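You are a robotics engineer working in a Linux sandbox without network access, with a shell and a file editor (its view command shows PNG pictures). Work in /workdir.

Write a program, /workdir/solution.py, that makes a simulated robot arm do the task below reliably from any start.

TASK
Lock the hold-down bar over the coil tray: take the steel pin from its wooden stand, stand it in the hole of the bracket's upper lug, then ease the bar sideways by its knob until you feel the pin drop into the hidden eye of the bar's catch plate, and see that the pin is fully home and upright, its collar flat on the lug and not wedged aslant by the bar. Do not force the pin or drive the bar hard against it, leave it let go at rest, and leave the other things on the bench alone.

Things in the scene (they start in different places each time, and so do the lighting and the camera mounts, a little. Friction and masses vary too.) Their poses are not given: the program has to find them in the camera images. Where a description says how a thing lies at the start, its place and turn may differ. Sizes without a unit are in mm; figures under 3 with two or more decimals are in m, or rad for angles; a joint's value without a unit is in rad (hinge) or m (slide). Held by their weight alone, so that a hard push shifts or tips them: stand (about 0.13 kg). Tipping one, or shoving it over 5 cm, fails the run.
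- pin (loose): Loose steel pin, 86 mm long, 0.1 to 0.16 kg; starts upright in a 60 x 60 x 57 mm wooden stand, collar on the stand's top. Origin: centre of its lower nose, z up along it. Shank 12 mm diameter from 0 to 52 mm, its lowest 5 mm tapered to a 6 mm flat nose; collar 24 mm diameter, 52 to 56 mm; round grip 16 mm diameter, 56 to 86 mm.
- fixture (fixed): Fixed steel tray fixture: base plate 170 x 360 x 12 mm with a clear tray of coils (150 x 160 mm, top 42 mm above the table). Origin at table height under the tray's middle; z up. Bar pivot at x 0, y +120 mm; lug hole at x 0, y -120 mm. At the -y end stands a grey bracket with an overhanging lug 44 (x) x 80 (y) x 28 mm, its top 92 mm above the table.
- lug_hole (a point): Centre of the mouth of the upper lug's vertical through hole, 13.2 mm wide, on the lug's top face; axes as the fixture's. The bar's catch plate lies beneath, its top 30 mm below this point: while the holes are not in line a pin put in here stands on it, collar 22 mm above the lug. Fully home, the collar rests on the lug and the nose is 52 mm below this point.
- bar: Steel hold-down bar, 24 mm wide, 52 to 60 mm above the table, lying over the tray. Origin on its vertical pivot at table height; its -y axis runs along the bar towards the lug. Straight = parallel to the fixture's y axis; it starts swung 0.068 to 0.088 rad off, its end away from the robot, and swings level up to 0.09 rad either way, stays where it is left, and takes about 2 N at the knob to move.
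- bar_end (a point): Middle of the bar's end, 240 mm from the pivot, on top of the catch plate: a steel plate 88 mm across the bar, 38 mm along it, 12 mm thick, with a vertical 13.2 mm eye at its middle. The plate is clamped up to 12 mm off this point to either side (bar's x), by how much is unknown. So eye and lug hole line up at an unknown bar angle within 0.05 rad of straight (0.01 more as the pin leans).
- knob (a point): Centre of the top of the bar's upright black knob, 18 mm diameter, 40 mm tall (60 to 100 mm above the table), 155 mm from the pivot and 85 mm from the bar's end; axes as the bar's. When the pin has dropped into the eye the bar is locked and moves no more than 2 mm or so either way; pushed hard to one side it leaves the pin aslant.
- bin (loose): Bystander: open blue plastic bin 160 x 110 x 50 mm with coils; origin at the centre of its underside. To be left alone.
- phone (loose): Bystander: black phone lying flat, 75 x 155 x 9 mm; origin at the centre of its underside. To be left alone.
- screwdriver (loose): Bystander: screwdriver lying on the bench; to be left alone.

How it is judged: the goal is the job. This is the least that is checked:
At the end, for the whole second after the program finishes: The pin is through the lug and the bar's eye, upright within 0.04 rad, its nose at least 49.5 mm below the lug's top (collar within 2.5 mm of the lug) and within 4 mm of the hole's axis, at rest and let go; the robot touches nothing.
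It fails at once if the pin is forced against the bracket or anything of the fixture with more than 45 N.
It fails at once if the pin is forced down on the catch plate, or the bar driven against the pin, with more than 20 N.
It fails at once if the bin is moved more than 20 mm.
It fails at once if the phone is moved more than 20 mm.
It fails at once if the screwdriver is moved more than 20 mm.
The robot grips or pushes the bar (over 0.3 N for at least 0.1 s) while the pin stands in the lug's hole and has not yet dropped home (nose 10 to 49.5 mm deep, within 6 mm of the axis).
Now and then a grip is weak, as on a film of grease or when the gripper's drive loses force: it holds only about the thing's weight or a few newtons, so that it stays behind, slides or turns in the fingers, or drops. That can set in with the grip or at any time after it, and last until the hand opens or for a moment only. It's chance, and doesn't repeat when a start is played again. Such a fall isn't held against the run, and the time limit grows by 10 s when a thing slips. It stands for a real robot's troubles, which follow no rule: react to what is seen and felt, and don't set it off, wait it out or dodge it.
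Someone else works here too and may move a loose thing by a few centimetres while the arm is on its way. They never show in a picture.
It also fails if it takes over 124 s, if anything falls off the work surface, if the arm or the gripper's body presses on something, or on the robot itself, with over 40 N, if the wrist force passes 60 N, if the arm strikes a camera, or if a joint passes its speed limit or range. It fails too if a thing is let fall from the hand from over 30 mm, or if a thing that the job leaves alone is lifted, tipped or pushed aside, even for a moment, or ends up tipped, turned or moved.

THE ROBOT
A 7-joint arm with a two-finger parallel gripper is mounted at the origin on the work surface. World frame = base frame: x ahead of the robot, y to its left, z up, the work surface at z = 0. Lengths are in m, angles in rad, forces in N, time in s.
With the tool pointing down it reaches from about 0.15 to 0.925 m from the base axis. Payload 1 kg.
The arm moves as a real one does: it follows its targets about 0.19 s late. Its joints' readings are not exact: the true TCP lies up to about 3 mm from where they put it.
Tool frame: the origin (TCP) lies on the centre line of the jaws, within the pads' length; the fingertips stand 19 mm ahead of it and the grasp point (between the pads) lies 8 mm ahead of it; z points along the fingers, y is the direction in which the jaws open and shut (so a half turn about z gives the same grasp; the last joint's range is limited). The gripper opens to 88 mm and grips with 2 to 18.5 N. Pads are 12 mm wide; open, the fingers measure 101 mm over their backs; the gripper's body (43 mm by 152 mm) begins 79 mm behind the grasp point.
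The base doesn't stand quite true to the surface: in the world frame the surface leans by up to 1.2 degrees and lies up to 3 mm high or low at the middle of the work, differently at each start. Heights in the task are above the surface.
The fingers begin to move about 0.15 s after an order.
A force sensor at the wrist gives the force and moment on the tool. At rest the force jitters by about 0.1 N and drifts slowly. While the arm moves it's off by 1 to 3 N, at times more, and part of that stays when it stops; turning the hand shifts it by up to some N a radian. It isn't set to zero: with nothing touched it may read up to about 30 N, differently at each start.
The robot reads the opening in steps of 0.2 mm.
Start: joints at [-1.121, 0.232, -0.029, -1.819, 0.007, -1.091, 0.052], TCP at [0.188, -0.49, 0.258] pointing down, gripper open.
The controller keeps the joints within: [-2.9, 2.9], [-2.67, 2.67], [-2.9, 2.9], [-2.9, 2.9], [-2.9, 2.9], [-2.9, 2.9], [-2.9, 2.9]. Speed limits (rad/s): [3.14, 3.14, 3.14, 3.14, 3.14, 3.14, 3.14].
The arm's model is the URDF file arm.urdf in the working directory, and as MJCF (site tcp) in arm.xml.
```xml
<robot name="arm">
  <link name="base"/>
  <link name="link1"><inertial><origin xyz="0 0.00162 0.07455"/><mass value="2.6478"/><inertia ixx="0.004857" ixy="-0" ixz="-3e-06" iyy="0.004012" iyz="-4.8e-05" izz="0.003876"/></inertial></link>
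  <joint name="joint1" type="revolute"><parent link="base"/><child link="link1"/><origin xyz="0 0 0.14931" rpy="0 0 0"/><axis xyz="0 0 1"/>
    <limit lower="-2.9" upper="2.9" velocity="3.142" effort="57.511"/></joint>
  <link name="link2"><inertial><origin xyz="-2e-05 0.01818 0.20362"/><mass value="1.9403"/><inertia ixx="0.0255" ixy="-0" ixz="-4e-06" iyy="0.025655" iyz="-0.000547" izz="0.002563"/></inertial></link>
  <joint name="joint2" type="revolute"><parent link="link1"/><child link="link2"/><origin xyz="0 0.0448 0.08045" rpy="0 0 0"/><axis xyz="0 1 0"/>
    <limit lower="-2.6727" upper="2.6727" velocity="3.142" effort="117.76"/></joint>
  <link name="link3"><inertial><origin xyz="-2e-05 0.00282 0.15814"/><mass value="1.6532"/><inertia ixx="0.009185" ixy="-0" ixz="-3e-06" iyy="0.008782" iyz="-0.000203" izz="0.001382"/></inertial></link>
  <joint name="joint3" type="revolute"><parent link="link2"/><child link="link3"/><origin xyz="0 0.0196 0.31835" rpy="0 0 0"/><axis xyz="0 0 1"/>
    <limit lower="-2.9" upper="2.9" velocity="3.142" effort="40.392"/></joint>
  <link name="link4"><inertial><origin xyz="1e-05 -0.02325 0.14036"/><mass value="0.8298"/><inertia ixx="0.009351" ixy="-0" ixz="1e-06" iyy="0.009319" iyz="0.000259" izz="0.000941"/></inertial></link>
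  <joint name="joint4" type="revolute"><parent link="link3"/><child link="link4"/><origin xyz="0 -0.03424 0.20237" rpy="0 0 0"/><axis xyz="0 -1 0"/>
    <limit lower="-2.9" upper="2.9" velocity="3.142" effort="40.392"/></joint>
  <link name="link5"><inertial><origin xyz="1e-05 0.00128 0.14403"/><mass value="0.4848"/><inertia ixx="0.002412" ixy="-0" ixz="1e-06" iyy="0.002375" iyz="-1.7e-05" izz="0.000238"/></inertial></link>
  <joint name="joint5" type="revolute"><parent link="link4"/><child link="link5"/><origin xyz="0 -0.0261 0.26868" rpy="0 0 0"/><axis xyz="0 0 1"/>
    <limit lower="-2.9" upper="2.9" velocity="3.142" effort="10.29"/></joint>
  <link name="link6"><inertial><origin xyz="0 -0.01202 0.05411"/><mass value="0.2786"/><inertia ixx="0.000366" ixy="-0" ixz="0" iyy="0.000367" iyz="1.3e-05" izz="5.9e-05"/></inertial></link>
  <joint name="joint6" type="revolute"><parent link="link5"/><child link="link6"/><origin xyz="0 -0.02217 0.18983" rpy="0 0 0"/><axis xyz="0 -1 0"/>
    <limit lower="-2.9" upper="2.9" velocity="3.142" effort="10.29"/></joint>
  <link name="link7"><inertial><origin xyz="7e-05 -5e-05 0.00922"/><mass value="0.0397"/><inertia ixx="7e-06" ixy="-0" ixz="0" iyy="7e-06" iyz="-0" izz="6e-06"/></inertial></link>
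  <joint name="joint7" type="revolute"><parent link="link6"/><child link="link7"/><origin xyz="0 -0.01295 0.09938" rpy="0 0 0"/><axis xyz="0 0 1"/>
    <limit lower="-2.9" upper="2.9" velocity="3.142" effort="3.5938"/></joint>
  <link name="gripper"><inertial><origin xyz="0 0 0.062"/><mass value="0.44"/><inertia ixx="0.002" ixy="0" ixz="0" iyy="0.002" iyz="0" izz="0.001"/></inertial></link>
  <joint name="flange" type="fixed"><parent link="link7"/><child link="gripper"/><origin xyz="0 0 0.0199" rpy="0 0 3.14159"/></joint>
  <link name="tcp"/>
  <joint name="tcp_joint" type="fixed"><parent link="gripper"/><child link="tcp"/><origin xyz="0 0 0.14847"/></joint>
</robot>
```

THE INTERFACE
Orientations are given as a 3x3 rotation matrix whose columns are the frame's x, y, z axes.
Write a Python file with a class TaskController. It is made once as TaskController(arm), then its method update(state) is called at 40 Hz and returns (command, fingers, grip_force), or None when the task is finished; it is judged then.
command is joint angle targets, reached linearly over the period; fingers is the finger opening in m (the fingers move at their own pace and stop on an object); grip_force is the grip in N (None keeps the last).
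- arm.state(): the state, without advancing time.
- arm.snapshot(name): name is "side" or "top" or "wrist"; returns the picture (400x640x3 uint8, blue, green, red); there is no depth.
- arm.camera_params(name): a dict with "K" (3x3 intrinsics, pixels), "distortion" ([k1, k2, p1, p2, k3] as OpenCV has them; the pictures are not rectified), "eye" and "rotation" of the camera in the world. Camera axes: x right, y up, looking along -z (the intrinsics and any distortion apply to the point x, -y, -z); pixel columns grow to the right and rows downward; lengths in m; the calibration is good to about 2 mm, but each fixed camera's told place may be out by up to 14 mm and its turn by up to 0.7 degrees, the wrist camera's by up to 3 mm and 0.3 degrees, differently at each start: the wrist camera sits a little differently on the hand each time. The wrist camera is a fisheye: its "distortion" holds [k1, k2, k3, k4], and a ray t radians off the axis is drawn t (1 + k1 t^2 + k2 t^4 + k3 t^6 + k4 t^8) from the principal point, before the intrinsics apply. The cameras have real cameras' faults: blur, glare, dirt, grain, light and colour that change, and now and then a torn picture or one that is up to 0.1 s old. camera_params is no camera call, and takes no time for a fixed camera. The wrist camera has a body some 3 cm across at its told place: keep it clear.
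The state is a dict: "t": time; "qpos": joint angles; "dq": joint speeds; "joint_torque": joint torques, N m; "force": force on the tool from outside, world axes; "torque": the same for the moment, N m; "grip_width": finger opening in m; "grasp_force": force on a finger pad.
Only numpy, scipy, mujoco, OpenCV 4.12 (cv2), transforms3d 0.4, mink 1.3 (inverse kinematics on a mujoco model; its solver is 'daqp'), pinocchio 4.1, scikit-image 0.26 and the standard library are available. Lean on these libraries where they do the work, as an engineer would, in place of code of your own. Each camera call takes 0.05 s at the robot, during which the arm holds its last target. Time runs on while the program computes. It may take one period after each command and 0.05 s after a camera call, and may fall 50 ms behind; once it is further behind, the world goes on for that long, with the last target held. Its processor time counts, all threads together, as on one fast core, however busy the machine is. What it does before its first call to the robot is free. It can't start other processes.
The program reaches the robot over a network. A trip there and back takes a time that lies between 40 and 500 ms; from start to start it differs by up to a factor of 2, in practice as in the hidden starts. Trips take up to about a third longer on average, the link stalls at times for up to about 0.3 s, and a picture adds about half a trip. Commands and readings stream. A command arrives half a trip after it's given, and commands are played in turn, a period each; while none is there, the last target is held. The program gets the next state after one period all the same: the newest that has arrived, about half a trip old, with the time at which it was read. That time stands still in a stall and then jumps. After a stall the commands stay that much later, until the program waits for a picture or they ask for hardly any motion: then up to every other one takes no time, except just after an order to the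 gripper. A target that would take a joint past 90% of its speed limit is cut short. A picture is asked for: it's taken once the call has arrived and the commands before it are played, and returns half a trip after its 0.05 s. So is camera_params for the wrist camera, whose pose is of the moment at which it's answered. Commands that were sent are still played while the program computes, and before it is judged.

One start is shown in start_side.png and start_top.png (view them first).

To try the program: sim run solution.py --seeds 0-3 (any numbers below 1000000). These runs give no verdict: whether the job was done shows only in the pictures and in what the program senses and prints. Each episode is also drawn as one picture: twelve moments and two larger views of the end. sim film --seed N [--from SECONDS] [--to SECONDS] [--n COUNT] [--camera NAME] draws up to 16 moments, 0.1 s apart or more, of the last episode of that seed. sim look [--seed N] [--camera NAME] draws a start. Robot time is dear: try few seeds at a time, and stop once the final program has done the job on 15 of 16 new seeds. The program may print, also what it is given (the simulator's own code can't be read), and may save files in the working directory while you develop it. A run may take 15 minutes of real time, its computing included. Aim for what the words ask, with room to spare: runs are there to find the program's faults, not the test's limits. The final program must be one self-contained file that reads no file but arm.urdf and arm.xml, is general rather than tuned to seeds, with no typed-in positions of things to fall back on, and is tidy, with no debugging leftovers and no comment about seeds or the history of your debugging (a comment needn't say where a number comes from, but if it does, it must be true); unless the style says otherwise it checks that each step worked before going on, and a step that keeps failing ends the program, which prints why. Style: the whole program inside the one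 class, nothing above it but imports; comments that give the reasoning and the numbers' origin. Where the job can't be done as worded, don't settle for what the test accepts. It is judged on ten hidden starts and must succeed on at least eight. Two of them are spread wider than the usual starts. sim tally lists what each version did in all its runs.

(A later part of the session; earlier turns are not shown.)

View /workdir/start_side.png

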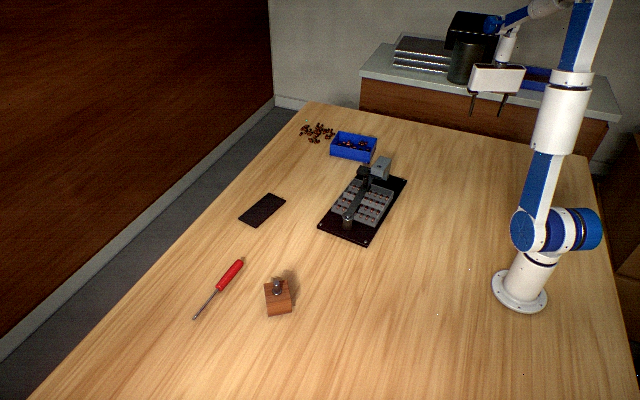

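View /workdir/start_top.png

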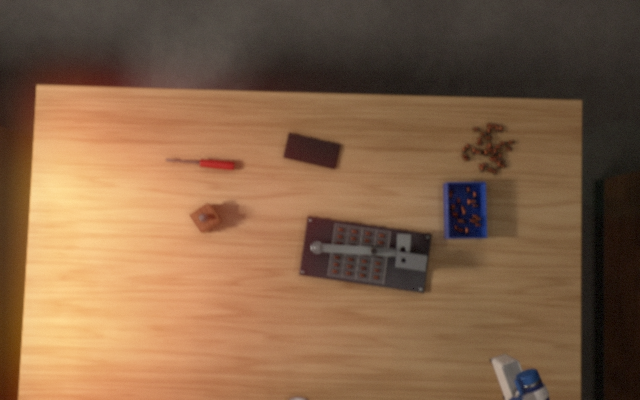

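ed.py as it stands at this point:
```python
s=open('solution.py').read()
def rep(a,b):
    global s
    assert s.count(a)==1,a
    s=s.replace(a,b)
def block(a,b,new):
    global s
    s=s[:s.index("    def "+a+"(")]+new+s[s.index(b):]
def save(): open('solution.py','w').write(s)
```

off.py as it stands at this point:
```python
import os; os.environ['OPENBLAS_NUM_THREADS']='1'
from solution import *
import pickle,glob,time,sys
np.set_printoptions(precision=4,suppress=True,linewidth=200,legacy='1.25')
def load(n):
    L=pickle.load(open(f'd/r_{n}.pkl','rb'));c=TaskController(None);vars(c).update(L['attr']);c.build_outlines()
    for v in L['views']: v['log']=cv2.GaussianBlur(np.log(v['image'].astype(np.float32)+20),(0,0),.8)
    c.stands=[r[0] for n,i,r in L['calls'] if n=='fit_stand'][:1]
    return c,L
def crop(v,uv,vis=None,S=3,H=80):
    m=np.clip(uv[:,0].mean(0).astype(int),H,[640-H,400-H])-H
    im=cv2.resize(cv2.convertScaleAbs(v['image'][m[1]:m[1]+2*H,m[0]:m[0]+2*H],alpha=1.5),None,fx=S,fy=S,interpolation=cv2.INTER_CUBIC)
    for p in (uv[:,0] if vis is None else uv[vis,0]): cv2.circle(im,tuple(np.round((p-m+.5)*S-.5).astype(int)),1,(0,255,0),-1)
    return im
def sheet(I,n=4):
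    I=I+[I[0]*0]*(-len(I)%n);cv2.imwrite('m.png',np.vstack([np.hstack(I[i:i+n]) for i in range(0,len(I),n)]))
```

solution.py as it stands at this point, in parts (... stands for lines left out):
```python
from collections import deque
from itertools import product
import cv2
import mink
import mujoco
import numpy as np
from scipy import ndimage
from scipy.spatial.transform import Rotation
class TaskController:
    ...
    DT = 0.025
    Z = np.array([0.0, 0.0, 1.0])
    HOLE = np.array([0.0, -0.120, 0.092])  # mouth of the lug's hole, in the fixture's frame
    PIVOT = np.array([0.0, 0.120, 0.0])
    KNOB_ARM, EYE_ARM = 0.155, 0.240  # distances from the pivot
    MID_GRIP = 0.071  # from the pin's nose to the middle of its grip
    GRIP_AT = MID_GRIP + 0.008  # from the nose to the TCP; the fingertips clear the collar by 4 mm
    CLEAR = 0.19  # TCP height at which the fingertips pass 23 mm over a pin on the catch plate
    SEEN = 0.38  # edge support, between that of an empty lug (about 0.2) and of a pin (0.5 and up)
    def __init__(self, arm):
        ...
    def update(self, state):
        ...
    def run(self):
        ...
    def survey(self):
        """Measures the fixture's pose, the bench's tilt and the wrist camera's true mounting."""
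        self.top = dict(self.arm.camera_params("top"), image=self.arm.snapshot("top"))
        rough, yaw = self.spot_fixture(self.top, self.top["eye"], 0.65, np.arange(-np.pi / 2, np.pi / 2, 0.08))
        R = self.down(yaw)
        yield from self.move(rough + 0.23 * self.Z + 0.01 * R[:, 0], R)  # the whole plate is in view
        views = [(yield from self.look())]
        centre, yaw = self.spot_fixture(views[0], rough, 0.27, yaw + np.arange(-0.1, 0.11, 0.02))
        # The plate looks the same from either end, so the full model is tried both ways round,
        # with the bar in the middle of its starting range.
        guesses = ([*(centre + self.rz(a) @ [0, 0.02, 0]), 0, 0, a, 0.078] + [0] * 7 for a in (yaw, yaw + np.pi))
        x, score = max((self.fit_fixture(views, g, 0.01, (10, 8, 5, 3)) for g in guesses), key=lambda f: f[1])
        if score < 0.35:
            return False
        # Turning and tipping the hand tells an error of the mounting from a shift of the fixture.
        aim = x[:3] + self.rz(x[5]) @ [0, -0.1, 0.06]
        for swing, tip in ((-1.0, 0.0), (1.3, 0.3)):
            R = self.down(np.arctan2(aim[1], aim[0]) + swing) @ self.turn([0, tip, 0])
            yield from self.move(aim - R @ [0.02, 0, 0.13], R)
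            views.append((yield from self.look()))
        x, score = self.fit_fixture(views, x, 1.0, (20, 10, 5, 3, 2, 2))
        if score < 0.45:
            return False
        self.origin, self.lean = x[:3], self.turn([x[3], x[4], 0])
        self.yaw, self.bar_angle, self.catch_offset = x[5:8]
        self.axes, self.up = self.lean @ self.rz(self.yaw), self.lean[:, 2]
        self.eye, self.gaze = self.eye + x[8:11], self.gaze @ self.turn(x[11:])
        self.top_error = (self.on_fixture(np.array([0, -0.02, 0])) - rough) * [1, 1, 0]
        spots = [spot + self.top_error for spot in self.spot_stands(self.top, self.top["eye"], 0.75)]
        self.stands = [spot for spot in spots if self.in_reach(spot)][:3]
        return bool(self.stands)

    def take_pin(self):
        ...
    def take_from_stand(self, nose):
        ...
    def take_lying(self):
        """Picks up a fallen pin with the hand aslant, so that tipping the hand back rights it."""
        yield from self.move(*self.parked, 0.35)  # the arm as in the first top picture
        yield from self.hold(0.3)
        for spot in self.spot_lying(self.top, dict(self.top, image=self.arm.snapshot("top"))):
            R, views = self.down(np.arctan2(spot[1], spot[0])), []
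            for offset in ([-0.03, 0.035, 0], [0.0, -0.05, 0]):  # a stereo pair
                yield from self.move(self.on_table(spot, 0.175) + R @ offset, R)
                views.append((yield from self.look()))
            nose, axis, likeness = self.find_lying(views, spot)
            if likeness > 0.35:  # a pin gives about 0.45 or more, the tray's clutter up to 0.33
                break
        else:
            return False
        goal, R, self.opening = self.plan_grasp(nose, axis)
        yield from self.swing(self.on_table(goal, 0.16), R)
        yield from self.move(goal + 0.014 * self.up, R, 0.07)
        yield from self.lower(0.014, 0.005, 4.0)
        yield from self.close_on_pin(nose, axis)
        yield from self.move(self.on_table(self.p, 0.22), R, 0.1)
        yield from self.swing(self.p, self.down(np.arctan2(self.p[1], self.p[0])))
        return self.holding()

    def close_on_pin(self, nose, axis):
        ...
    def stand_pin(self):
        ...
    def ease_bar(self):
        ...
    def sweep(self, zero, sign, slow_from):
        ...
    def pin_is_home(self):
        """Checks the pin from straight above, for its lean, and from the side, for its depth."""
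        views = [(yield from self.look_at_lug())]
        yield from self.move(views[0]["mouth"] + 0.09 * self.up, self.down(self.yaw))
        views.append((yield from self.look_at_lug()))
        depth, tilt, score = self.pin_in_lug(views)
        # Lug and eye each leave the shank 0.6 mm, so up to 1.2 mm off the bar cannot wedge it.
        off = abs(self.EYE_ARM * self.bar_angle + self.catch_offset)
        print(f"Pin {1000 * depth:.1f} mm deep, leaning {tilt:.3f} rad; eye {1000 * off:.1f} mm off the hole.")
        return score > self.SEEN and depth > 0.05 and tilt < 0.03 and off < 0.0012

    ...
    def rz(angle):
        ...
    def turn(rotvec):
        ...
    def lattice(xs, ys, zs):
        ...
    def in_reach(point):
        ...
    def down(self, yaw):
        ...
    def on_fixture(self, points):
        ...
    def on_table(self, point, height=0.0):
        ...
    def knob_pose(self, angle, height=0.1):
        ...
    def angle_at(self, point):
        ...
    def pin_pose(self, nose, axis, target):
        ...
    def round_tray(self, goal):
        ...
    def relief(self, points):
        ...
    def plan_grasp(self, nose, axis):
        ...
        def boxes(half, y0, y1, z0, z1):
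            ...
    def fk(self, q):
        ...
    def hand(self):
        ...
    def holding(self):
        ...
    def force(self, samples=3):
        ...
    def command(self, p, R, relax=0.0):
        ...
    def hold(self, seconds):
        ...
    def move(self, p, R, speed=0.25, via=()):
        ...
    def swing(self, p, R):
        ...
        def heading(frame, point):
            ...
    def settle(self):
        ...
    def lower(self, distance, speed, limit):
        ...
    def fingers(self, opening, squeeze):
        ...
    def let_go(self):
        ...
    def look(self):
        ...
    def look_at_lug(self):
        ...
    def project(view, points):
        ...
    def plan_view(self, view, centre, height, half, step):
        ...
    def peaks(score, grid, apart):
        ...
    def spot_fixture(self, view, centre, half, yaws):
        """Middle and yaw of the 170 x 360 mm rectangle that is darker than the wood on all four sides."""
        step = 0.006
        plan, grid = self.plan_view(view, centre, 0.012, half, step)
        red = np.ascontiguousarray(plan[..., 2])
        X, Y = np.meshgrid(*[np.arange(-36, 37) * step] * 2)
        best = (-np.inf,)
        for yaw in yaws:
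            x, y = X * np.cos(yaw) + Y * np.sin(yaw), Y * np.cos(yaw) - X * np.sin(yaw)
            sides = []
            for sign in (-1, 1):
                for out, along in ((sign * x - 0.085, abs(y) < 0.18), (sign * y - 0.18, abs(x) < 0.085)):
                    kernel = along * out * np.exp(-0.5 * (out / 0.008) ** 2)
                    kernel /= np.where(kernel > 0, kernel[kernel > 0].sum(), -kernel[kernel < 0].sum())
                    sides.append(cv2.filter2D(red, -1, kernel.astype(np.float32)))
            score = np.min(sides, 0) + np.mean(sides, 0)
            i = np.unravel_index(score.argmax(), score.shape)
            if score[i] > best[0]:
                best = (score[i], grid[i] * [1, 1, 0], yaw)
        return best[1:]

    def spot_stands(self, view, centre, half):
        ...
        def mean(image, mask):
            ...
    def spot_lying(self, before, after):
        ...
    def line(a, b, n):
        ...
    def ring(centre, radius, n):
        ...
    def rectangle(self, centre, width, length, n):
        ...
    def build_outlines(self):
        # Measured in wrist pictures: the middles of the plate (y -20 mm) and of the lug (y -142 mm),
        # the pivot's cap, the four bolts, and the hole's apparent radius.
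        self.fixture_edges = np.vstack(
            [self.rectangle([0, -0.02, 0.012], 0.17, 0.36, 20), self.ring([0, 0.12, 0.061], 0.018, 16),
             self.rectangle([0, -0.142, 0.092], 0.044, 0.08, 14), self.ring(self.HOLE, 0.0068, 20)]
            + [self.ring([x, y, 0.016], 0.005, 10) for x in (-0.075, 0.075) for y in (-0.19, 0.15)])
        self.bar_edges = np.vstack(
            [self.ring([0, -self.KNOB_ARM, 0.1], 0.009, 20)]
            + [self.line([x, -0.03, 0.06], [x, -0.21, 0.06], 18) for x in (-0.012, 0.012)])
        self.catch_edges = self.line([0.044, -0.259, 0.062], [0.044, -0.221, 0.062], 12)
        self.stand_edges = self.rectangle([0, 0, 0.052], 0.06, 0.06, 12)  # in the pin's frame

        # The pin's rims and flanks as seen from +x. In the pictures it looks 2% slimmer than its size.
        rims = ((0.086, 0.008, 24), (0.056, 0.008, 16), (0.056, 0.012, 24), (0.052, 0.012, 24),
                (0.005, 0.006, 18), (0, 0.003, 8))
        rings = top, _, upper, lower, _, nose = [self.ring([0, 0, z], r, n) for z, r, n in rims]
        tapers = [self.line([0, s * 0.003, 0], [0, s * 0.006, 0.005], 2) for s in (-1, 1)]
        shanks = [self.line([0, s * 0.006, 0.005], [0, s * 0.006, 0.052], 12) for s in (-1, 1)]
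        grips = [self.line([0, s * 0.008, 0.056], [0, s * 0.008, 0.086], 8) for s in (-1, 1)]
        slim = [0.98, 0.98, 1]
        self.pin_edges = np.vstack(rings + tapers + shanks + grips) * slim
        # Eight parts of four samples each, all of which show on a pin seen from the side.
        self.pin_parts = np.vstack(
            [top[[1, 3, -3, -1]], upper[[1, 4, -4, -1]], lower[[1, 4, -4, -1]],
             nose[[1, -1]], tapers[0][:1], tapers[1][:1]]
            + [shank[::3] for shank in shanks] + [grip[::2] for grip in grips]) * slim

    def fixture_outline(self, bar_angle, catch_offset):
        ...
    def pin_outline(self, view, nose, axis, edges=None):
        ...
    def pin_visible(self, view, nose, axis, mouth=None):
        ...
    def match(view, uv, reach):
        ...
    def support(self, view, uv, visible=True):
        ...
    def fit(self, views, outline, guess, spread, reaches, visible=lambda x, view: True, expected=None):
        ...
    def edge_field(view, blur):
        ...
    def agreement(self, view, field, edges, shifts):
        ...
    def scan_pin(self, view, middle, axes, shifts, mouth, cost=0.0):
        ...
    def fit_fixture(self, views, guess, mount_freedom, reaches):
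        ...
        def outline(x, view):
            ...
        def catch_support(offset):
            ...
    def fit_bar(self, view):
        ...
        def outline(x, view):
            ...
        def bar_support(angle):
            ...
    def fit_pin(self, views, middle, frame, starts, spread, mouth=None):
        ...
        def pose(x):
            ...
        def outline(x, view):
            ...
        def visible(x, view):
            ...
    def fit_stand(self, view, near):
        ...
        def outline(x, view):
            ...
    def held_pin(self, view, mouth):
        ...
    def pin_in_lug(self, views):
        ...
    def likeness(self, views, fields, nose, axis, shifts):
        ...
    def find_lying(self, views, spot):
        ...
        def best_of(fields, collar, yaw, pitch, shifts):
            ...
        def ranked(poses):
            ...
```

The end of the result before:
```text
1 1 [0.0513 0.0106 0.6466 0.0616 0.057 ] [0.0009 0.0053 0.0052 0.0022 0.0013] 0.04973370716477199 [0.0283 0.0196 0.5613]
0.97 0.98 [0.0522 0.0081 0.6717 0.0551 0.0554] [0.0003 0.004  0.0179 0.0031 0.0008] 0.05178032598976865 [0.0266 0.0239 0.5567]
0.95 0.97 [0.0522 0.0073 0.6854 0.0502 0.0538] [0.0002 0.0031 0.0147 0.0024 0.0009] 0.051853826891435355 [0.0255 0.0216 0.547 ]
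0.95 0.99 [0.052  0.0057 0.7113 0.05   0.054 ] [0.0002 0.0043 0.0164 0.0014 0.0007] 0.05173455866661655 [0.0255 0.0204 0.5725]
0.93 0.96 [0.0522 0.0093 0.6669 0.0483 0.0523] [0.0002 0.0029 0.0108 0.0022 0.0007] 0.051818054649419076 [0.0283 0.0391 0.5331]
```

```bash
cd /workdir; python - <<'E'
from ed import *
rep("""In the pictures it looks 2% slimmer than its size.
        rims = ((0.086, 0.008, 24), (0.056, 0.008, 16), (0.056, 0.012, 24),""","""Measured in wrist pictures: it looks 2% slimmer
        # than its size, and the upper rims of grip and collar a little slimmer still.
        rims = ((0.086, 0.0076, 24), (0.056, 0.008, 16), (0.056, 0.0119, 24),""")
rep("""        # Lug and eye each leave the shank 0.6 mm, so up to 1.2 mm off the bar cannot wedge it.
        off = abs(self.EYE_ARM * self.bar_angle + self.catch_offset)
""","")
rep("""        yield from self.move(views[0]["mouth"] + 0.09""","""        # Lug and eye each leave the shank 0.6 mm, so up to 1.2 mm off the bar cannot wedge it.
        off = abs(self.EYE_ARM * self.bar_angle + self.catch_offset)
        yield from self.move(views[0]["mouth"] + 0.09""")
rep("Checks the pin from straight above, for its lean, and from the side, for its depth.","Looks from straight above, for the bar and the pin's lean, and from the side, for its depth.")
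save()
E
cat solution.py hook.py inj.py stop.py > devi.py; sim run devi.py --seeds 6,9,13 | grep -v -E "fit_fix|fit_stand|fit_bar"
```

```text
seed 6: ran (89.03 s, 2.97 s of it while the program computed)
  peaks (forces smoothed over 0.04 s; joint_speed as a share of its limit): {'wrist_N': 10.75, 'joint_speed': 0.69}
  printed:
     22.3 v6 held_pin [0.4752 0.2564 0.0412] | [ 0.0074 -0.001   1.    ] | 0.5887
    INJECT 24.3917 0.49371104613119
    The pin has fallen: looking for it on the bench.
     30.2 v7 spot_lying [ 0.3955 -0.0587  0.035 ] | [ 0.5605 -0.2177  0.035 ] | [0.5725 0.0523 0.035 ]
     36.0 v9 find_lying [ 0.3933 -0.0004  0.0135] | [-0.1176 -0.9857  0.121 ] | 0.3685
     36.0 v9 plan_grasp [ 0.3843 -0.0776  0.0308] | [[ 0.1112  0.9928  0.0452] [ 0.8456 -0.1184  0.5206] [ 0.5222 -0.0197 -0.8526]] | 0.0320
     44.3 v9 lower None
     52.4 v10 held_pin [ 0.5044 -0.1731  0.1286] | [ 0.1934 -0.0214  0.9809] | 0.7186
     58.1 v10 lower None
     59.4 v11 held_pin [ 0.5174 -0.1743  0.0817] | [ 0.0123 -0.0007  0.9999] | 0.7425
     62.7 v11 lower None
     66.4 v12 pin_in_lug 0.0263 | 0.0392 | 0.7166
     75.4 v12 sweep -0.0237
     79.5 v12 sweep 0.0156
     87.3 v14 pin_in_lug 0.0524 | 0.0072 | 0.7368
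    Pin 52.4 mm deep, leaning 0.007 rad; eye 0.5 mm off the hole.
    The bar is locked.
    saved d/r_80649.pkl
seed 9: ran (85.69 s, 3.17 s of it while the program computed)
  peaks (forces smoothed over 0.04 s; joint_speed as a share of its limit): {'wrist_N': 9.87, 'joint_speed': 0.67}
  printed:
     20.7 v6 held_pin [0.5076 0.3573 0.0386] | [0.054  0.0131 0.9985] | 0.6855
    INJECT 23.2 0.6617074207007205
    The pin has fallen: looking for it on the bench.
     28.9 v7 spot_lying [ 0.3258 -0.0119  0.035 ] | [ 0.4608 -0.1229  0.035 ] | [0.4218 0.1351 0.035 ]
     34.2 v9 find_lying [0.327  0.0513 0.0117] | [ 0.0582 -0.9884  0.1402] | 0.4992
     34.2 v9 plan_grasp [ 0.3317 -0.0259  0.0305] | [[-0.0408  0.9981 -0.0466] [ 0.8618  0.0587  0.5038] [ 0.5056 -0.0196 -0.8626]] | 0.0320
     42.5 v9 lower None
     50.1 v10 held_pin [ 0.4983 -0.079   0.1272] | [0.0072 0.0306 0.9995] | 0.6111
     55.4 v10 lower None
     56.5 v11 held_pin [ 0.5014 -0.0752  0.0812] | [ 0.0006 -0.0121  0.9999] | 0.5583
     60.0 v11 lower None
     63.5 v12 pin_in_lug 0.0292 | 0.0113 | 0.6844
     73.4 v12 sweep -0.0569
     77.0 v12 sweep -0.0178
     84.0 v14 pin_in_lug 0.0524 | 0.0084 | 0.7012
    Pin 52.4 mm deep, leaning 0.008 rad; eye 0.3 mm off the hole.
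    The bar is locked.
    saved d/r_86061.pkl
seed 13: ran (89.18 s, 3.02 s of it while the program computed)
  peaks (forces smoothed over 0.04 s; joint_speed as a share of its limit): {'wrist_N': 10.66, 'joint_speed': 0.74}
  printed:
     22.3 v6 held_pin [0.5224 0.2985 0.0412] | [ 0.033  -0.0089  0.9994] | 0.6434
    INJECT 24.7583 0.6678660846806609
    The pin has fallen: looking for it on the bench.
     30.5 v7 spot_lying [ 0.4287 -0.1738  0.035 ] | [ 0.0327 -0.6268  0.035 ] | [ 0.0237 -0.5368  0.035 ]
     36.0 v9 find_lying [ 0.441  -0.1214  0.0086] | [-0.1319 -0.9835  0.1235] | 0.5254
     36.0 v9 plan_grasp [ 0.4308 -0.1984  0.0261] | [[ 0.1229  0.991   0.0537] [ 0.8453 -0.1329  0.5176] [ 0.52   -0.0182 -0.8539]] | 0.0320
     44.4 v9 lower None
     52.2 v10 held_pin [ 0.5625 -0.241   0.1239] | [0.0005 0.0151 0.9999] | 0.7491
     57.7 v10 lower None
     59.0 v11 held_pin [ 0.5646 -0.2396  0.0782] | [-0.0166 -0.0089  0.9998] | 0.7949
     62.4 v11 lower None
     66.2 v12 pin_in_lug 0.0295 | 0.0083 | 0.7063
     75.8 v12 sweep -0.0588
     79.5 v12 sweep -0.0202
     87.5 v14 pin_in_lug 0.0526 | 0.0054 | 0.7085
    Pin 52.6 mm deep, leaning 0.005 rad; eye 0.0 mm off the hole.
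    The bar is locked.
    saved d/r_41462.pkl
seed 6 drawn, picture: /workdir/pics/film_36_6.png
seed 9 drawn, picture: /workdir/pics/film_36_9.png
seed 13 drawn, picture: /workdir/pics/film_36_13.png
3 run
```

```bash
cd /workdir; python - <<'E'
from ed import *
rep("""            if likeness > 0.35:  # a pin gives about 0.45 or more, the tray's clutter up to 0.33
""","""            # Clutter gives up to about 0.33 on the fixture and 0.25 off it.
            if likeness > (0.35 if self.relief(np.array([nose + 0.054 * axis])).any() else 0.28):
""")
save()
E
sim run solution.py --seeds 100-107
```

```text
seed 100: ran (60.02 s, 2.04 s of it while the program computed)
  peaks (forces smoothed over 0.04 s; joint_speed as a share of its limit): {'wrist_N': 10.06, 'joint_speed': 0.73}
  printed:
    Pin 52.8 mm deep, leaning 0.005 rad; eye 0.3 mm off the hole.
    The bar is locked.
seed 101: ran (58.47 s, 2.09 s of it while the program computed)
  peaks (forces smoothed over 0.04 s; joint_speed as a share of its limit): {'wrist_N': 9.25, 'joint_speed': 0.7}
  printed:
    Pin 52.0 mm deep, leaning 0.006 rad; eye 0.5 mm off the hole.
    The bar is locked.
seed 102: ran (61.38 s, 2.02 s of it while the program computed)
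  peaks (forces smoothed over 0.04 s; joint_speed as a share of its limit): {'wrist_N': 10.02, 'joint_speed': 0.67}
  printed:
    Pin 52.4 mm deep, leaning 0.007 rad; eye 0.3 mm off the hole.
    The bar is locked.
seed 103: ran (58.97 s, 2.01 s of it while the program computed)
  peaks (forces smoothed over 0.04 s; joint_speed as a share of its limit): {'wrist_N': 9.61, 'joint_speed': 0.71}
  printed:
    Pin 52.7 mm deep, leaning 0.008 rad; eye 0.4 mm off the hole.
    The bar is locked.
seed 104: ran (63.11 s, 1.96 s of it while the program computed)
  peaks (forces smoothed over 0.04 s; joint_speed as a share of its limit): {'wrist_N': 10.6, 'joint_speed': 0.67}
  printed:
    Pin 52.1 mm deep, leaning 0.006 rad; eye 0.1 mm off the hole.
    The bar is locked.
seed 105: ran (42.21 s, 1.42 s of it while the program computed)
  peaks (forces smoothed over 0.04 s; joint_speed as a share of its limit): {'wrist_N': 0.62, 'joint_speed': 0.74}
  printed:
    Stopped at 40.4 s: the fixture and the stand were not found.
seed 106: ran (61.11 s, 2.12 s of it while the program computed)
  peaks (forces smoothed over 0.04 s; joint_speed as a share of its limit): {'wrist_N': 10.59, 'joint_speed': 0.73}
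  printed:
    Pin 52.0 mm deep, leaning 0.001 rad; eye 0.2 mm off the hole.
    The bar is locked.
seed 107: ran (61.73 s, 2.05 s of it while the program computed)
  peaks (forces smoothed over 0.04 s; joint_speed as a share of its limit): {'wrist_N': 10.47, 'joint_speed': 0.69}
  printed:
    Pin 51.3 mm deep, leaning 0.011 rad; eye 0.6 mm off the hole.
    The bar is locked.
seed 100 drawn, picture: /workdir/pics/film_44_100.png
seed 101 drawn, picture: /workdir/pics/film_44_101.png
seed 102 drawn, picture: /workdir/pics/film_44_102.png
seed 103 drawn, picture: /workdir/pics/film_44_103.png
seed 104 drawn, picture: /workdir/pics/film_44_104.png
seed 105 drawn, picture: /workdir/pics/film_44_105.png
seed 106 drawn, picture: /workdir/pics/film_44_106.png
seed 107 drawn, picture: /workdir/pics/film_44_107.png
8 run
```

```bash
cd /workdir; cat solution.py hook.py > devs.py; cat >> devs.py <<'E'
_H=TaskController
class TaskController(_H):
    def survey(s):
        print((yield from super().survey())); raise RuntimeError('test ends')
E
sim run devs.py --seeds 105; python - <<'E'
from off import *
L=pickle.load(open(max(glob.glob('d/r_*'),key=os.path.getmtime),'rb'))
sheet([L['fixed'][0]['image']]+[v['image'] for v in L['views']],2)
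E
```

View /workdir/m.png

```text
seed 105: ran (12.93 s, 0.49 s of it while the program computed)
  peaks (forces smoothed over 0.04 s; joint_speed as a share of its limit): {'wrist_N': 0.6, 'joint_speed': 0.74}
  printed:
      5.2 v0 fit_fixture [ 0.5844 -0.217   0.0101 -0.0148  0.0043  0.0104  0.1006 -0.     -0.      0.      0.      0.      0.      0.    ] | 0.3445
      5.2 v0 fit_fixture [ 0.5809 -0.2596  0.0033 -0.0319  0.0137  3.1536  0.0734  0.0011  0.     -0.      0.      0.      0.      0.    ] | 0.4215
     11.1 v2 fit_fixture [ 0.5801 -0.253   0.0069 -0.0155  0.0164  3.1508  0.0531  0.0002 -0.0009 -0.0021 -0.0008 -0.002   0.0022 -0.0034] | 0.3438
    False
    Stopped at 10.5 s: test ends.
    saved d/r_47265.pkl
seed 105 drawn, picture: /workdir/pics/film_45_105.png
1 run
```

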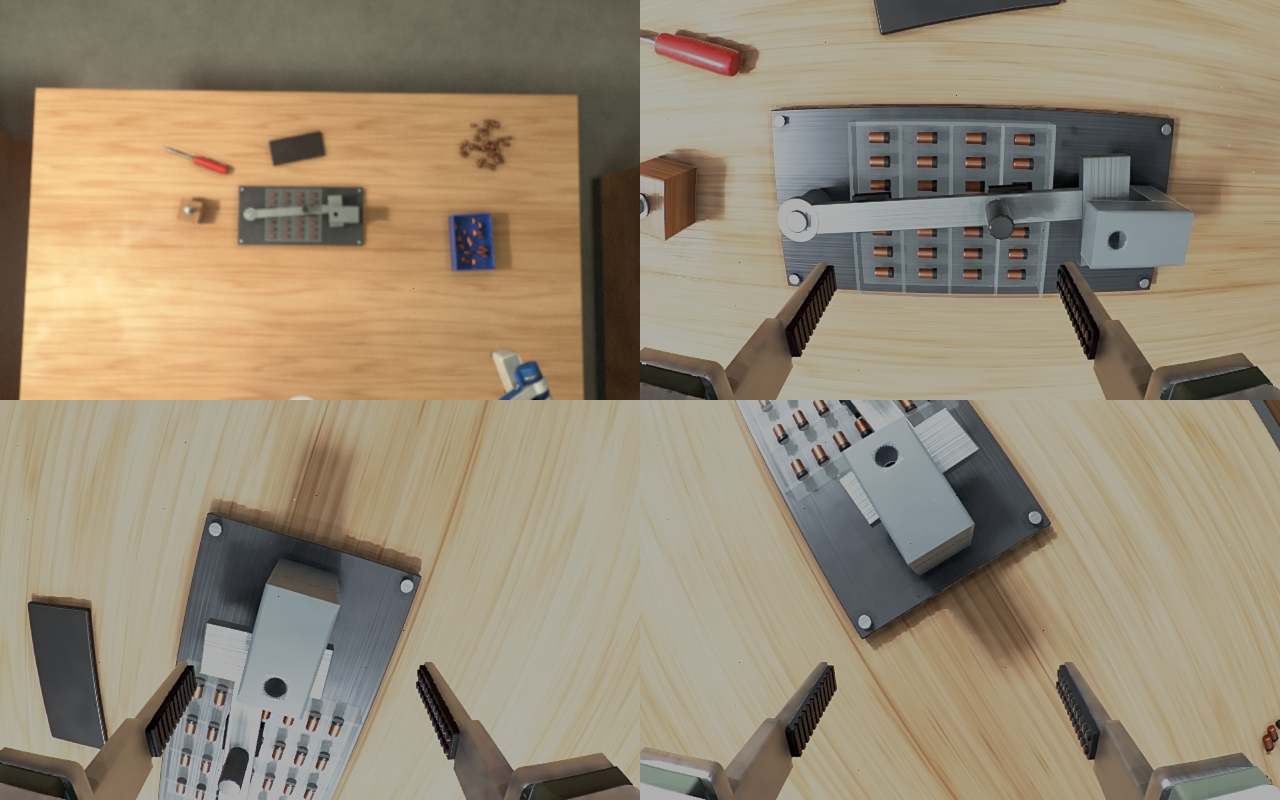

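```bash
cd /workdir; python - <<'E'
from ed import *
rep("""        step = 0.006
        plan, grid = self.plan_view(view, centre, 0.012, half, step)
        red = np.ascontiguousarray(plan[..., 2])
        X, Y = np.meshgrid(*[np.arange(-36, 37) * step] * 2)
""","""        step, rim = 0.006, 36  # the rim of the plan only gives the kernels room; it holds no candidates
        plan, grid = self.plan_view(view, centre, 0.012, half + rim * step, step)
        red, grid = np.ascontiguousarray(plan[..., 2]), grid[rim:-rim, rim:-rim]
        X, Y = np.meshgrid(*[np.arange(-rim, rim + 1) * step] * 2)
""")
rep("kernel.astype(np.float32)))\n            score","kernel.astype(np.float32))[rim:-rim, rim:-rim])\n            score")
rep('self.top["eye"], 0.65,','self.top["eye"], 0.55,');rep("rough, 0.27,","rough, 0.06,")
save()
E
python - <<'E'
from off import *
for f in sorted(glob.glob('d/r_*')):
    c,L=load(f[4:-4]);top=L['fixed'][0];V=L['views'][:1]
    rough,yaw=c.spot_fixture(top,top['eye'],.55,np.arange(-np.pi/2,np.pi/2,.08))
    ce,y=c.spot_fixture(V[0],rough,.06,yaw+np.arange(-.1,.11,.02))
    S=[c.fit_fixture(V,[*(ce+c.rz(a)@[0,.02,0]),0,0,a,.078]+[0]*7,.01,(10,8,5,3))[1] for a in (y,y+np.pi)]
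    st=[s for s in c.spot_stands(top,top['eye'],.75) if c.in_reach(s)]
    print(f,(ce-rough)[:2],np.round(S,2),(st[0]-c.stands[0])[:2] if c.stands else st[0])
E
sim run solution.py --seeds 105,200-207 | grep -v drawn
```

```text
d/r_12405.pkl [ 0.    -0.012] [0.78 0.45] [0.011  0.0119]
d/r_128.pkl [0.    0.018] [0.8 0.5] [ 0.0013 -0.0105]
d/r_27080.pkl [ 0.    -0.006] [0.79 0.5 ] [-0.0007  0.0109]
d/r_30066.pkl [-0.012 -0.006] [0.59 0.36] [0.0106 0.0052]
d/r_32551.pkl [-0.006  0.006] [0.73 0.43] [ 0.0047 -0.0033]
d/r_33190.pkl [0.    0.012] [0.81 0.51] [ 0.008 -0.005]
d/r_41462.pkl [-0.018 -0.006] [0.85 0.47] [0.0228 0.011 ]
d/r_44615.pkl [ 0.006 -0.018] [0.8  0.42] [-0.0057  0.0244]
d/r_47265.pkl [-0.024 -0.03 ] [0.56 0.28] [0.6117 0.348  0.068 ]
d/r_71318.pkl [-0.018  0.   ] [0.77 0.42] [0.0187 0.005 ]
d/r_78328.pkl [0.012 0.   ] [0.81 0.5 ] [-0.0146 -0.0017]
d/r_80649.pkl [0.    0.018] [0.82 0.5 ] [ 0.0001 -0.0095]
d/r_86031.pkl [0.006 0.   ] [0.74 0.46] [-0.0022  0.0038]
d/r_86061.pkl [-0.018  0.   ] [0.82 0.5 ] [0.0206 0.0059]
d/r_9101.pkl [0.006 0.   ] [0.76 0.42] [0.0032 0.0097]
d/r_97527.pkl [0.006 0.   ] [0.79 0.49] [ 0.0054 -0.0038]
seed 105: ran (60.36 s, 2.24 s of it while the program computed)
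  peaks (forces smoothed over 0.04 s; joint_speed as a share of its limit): {'wrist_N': 10.09, 'joint_speed': 0.71}
  printed:
    Pin 51.9 mm deep, leaning 0.007 rad; eye 0.1 mm off the hole.
    The bar is locked.
seed 200: ran (61.89 s, 2.3 s of it while the program computed)
  peaks (forces smoothed over 0.04 s; joint_speed as a share of its limit): {'wrist_N': 9.93, 'joint_speed': 0.73}
  printed:
    Pin 52.3 mm deep, leaning 0.010 rad; eye 0.0 mm off the hole.
    The bar is locked.
seed 201: ran (58.08 s, 2.16 s of it while the program computed)
  peaks (forces smoothed over 0.04 s; joint_speed as a share of its limit): {'wrist_N': 9.92, 'joint_speed': 0.68}
  printed:
    Pin 51.9 mm deep, leaning 0.003 rad; eye 0.4 mm off the hole.
    The bar is locked.
seed 202: ran (56.45 s, 2.23 s of it while the program computed)
  peaks (forces smoothed over 0.04 s; joint_speed as a share of its limit): {'wrist_N': 9.68, 'joint_speed': 0.72}
  printed:
    Pin 51.8 mm deep, leaning 0.012 rad; eye 0.3 mm off the hole.
    The bar is locked.
seed 203: ran (68.04 s, 2.67 s of it while the program computed)
  peaks (forces smoothed over 0.04 s; joint_speed as a share of its limit): {'wrist_N': 10.13, 'joint_speed': 0.74}
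  printed:
    The grip on the pin is weak: gripping it again.
    Pin 52.1 mm deep, leaning 0.008 rad; eye 0.3 mm off the hole.
    The bar is locked.
seed 204: ran (60.96 s, 2.1 s of it while the program computed)
  peaks (forces smoothed over 0.04 s; joint_speed as a share of its limit): {'wrist_N': 10.74, 'joint_speed': 0.64}
  printed:
    Pin 51.9 mm deep, leaning 0.009 rad; eye 0.4 mm off the hole.
    The bar is locked.
seed 205: ran (55.38 s, 2.16 s of it while the program computed)
  peaks (forces smoothed over 0.04 s; joint_speed as a share of its limit): {'wrist_N': 9.27, 'joint_speed': 0.72}
  printed:
    Pin 52.1 mm deep, leaning 0.009 rad; eye 0.3 mm off the hole.
    The bar is locked.
seed 206: ran (60.86 s, 2.12 s of it while the program computed)
  peaks (forces smoothed over 0.04 s; joint_speed as a share of its limit): {'wrist_N': 10.1, 'joint_speed': 0.67}
  printed:
    Pin 52.6 mm deep, leaning 0.005 rad; eye 0.1 mm off the hole.
    The bar is locked.
seed 207: ran (58.47 s, 2.13 s of it while the program computed)
  peaks (forces smoothed over 0.04 s; joint_speed as a share of its limit): {'wrist_N': 9.53, 'joint_speed': 0.74}
  printed:
    Pin 51.7 mm deep, leaning 0.013 rad; eye 0.5 mm off the hole.
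    The bar is locked.
9 run
```

```bash
cd /workdir; sim run solution.py --seeds 208-215 | grep -v drawn; python - <<'E'
from off import *
I=[]
for s in range(200,216):
    im=cv2.imread(glob.glob(f'pics/film_*_{s}.png')[0])[675:]
    I.append(cv2.putText(cv2.resize(im,None,fx=.53,fy=.53,interpolation=cv2.INTER_AREA),str(s),(5,230),0,.7,(0,0,255),2))
sheet(I,3)
E
sim tally
```

View /workdir/m.png

```text
seed 208: ran (62.73 s, 2.04 s of it while the program computed)
  peaks (forces smoothed over 0.04 s; joint_speed as a share of its limit): {'wrist_N': 9.5, 'joint_speed': 0.73}
  printed:
    Pin 52.5 mm deep, leaning 0.003 rad; eye 0.4 mm off the hole.
    The bar is locked.
seed 209: ran (59.29 s, 2.2 s of it while the program computed)
  peaks (forces smoothed over 0.04 s; joint_speed as a share of its limit): {'wrist_N': 10.29, 'joint_speed': 0.65}
  printed:
    Pin 51.9 mm deep, leaning 0.005 rad; eye 0.7 mm off the hole.
    The bar is locked.
seed 210: ran (60.85 s, 2.21 s of it while the program computed)
  peaks (forces smoothed over 0.04 s; joint_speed as a share of its limit): {'wrist_N': 10.62, 'joint_speed': 0.72}
  printed:
    Pin 52.2 mm deep, leaning 0.006 rad; eye 0.3 mm off the hole.
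    The bar is locked.
seed 211: ran (59.06 s, 2.13 s of it while the program computed)
  peaks (forces smoothed over 0.04 s; joint_speed as a share of its limit): {'wrist_N': 9.44, 'joint_speed': 0.67}
  printed:
    Pin 51.8 mm deep, leaning 0.005 rad; eye 0.4 mm off the hole.
    The bar is locked.
seed 212: ran (62.15 s, 2.11 s of it while the program computed)
  peaks (forces smoothed over 0.04 s; joint_speed as a share of its limit): {'wrist_N': 10.28, 'joint_speed': 0.67}
  printed:
    Pin 52.2 mm deep, leaning 0.010 rad; eye 0.3 mm off the hole.
    The bar is locked.
seed 213: ran (60.43 s, 2.14 s of it while the program computed)
  peaks (forces smoothed over 0.04 s; joint_speed as a share of its limit): {'wrist_N': 10.07, 'joint_speed': 0.68}
  printed:
    Pin 52.5 mm deep, leaning 0.004 rad; eye 0.3 mm off the hole.
    The bar is locked.
seed 214: ran (59.16 s, 2.26 s of it while the program computed)
  peaks (forces smoothed over 0.04 s; joint_speed as a share of its limit): {'wrist_N': 8.53, 'joint_speed': 0.7}
  printed:
    Pin 52.1 mm deep, leaning 0.006 rad; eye 0.7 mm off the hole.
    The bar is locked.
seed 215: ran (58.43 s, 2.2 s of it while the program computed)
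  peaks (forces smoothed over 0.04 s; joint_speed as a share of its limit): {'wrist_N': 9.2, 'joint_speed': 0.74}
  printed:
    Pin 52.2 mm deep, leaning 0.009 rad; eye 0.3 mm off the hole.
    The bar is locked.
8 run
version 1, p0.py: 6 runs, on seeds 0-5; peak wrist force 0 N, highest fall 0 mm, largest shift of a thing to be left alone 0 mm
version 2, p1.py: 4 runs, on seeds 3-6; peak wrist force 1 N, highest fall 0 mm, largest shift of a thing to be left alone 0 mm
version 3, dev.py: 3 runs, on seeds 3-5; peak wrist force 17 N, highest fall 157 mm, largest shift of a thing to be left alone 3 mm
version 4, dev.py: 4 runs, on seeds 0-3; peak wrist force 17 N, highest fall 8 mm, largest shift of a thing to be left alone 1 mm
version 5, devi.py: 4 runs, on seeds 6-9; peak wrist force 71 N, highest fall 90 mm, largest shift of a thing to be left alone 3 mm
version 6, devi.py: 4 runs, on seeds 6-7,9-10; peak wrist force 15 N, highest fall 92 mm, largest shift of a thing to be left alone 4 mm
version 7, devi.py: 4 runs, on seeds 6-7,9-10; peak wrist force 11 N, highest fall 79 mm, largest shift of a thing to be left alone 1 mm
version 8, dev.py: 4 runs, on seeds 11-14; peak wrist force 11 N, highest fall 9 mm, largest shift of a thing to be left alone 1 mm
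version 9, devi.py: 3 runs, on seeds 6,9,13; peak wrist force 11 N, highest fall 100 mm, largest shift of a thing to be left alone 1 mm
version 10, solution.py: 8 runs, on seeds 100-107; peak wrist force 11 N, highest fall 10 mm, largest shift of a thing to be left alone 1 mm
version 11, devs.py: 1 runs, on seeds 105; peak wrist force 1 N, highest fall 0 mm, largest shift of a thing to be left alone 0 mm
version 12, solution.py as it stands: 17 runs, on seeds 105,200-215; peak wrist force 11 N, highest fall 8 mm, largest shift of a thing to be left alone 1 mm
```

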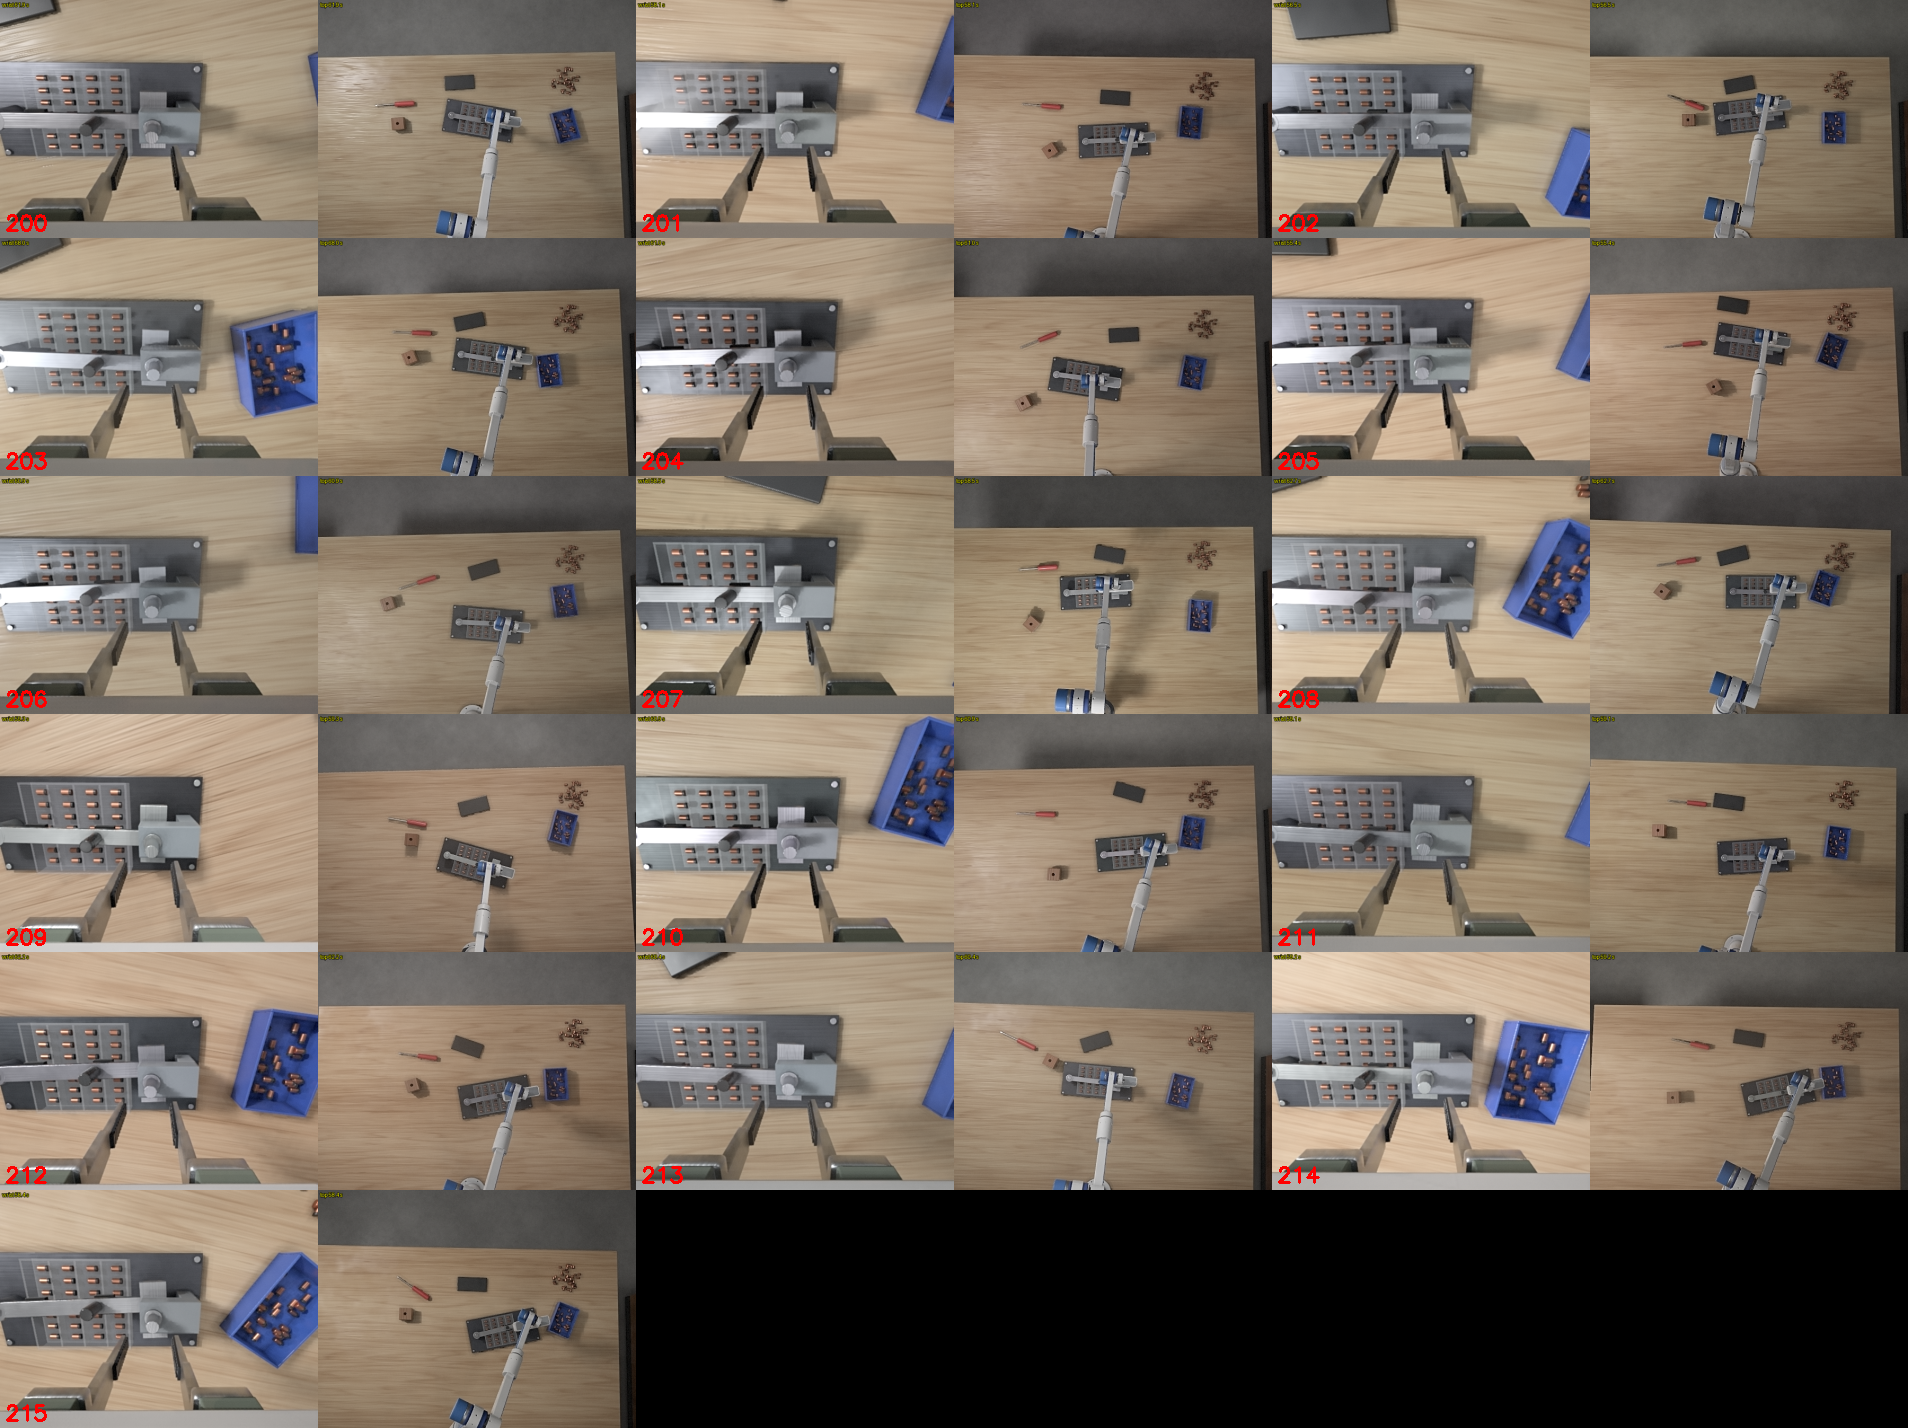

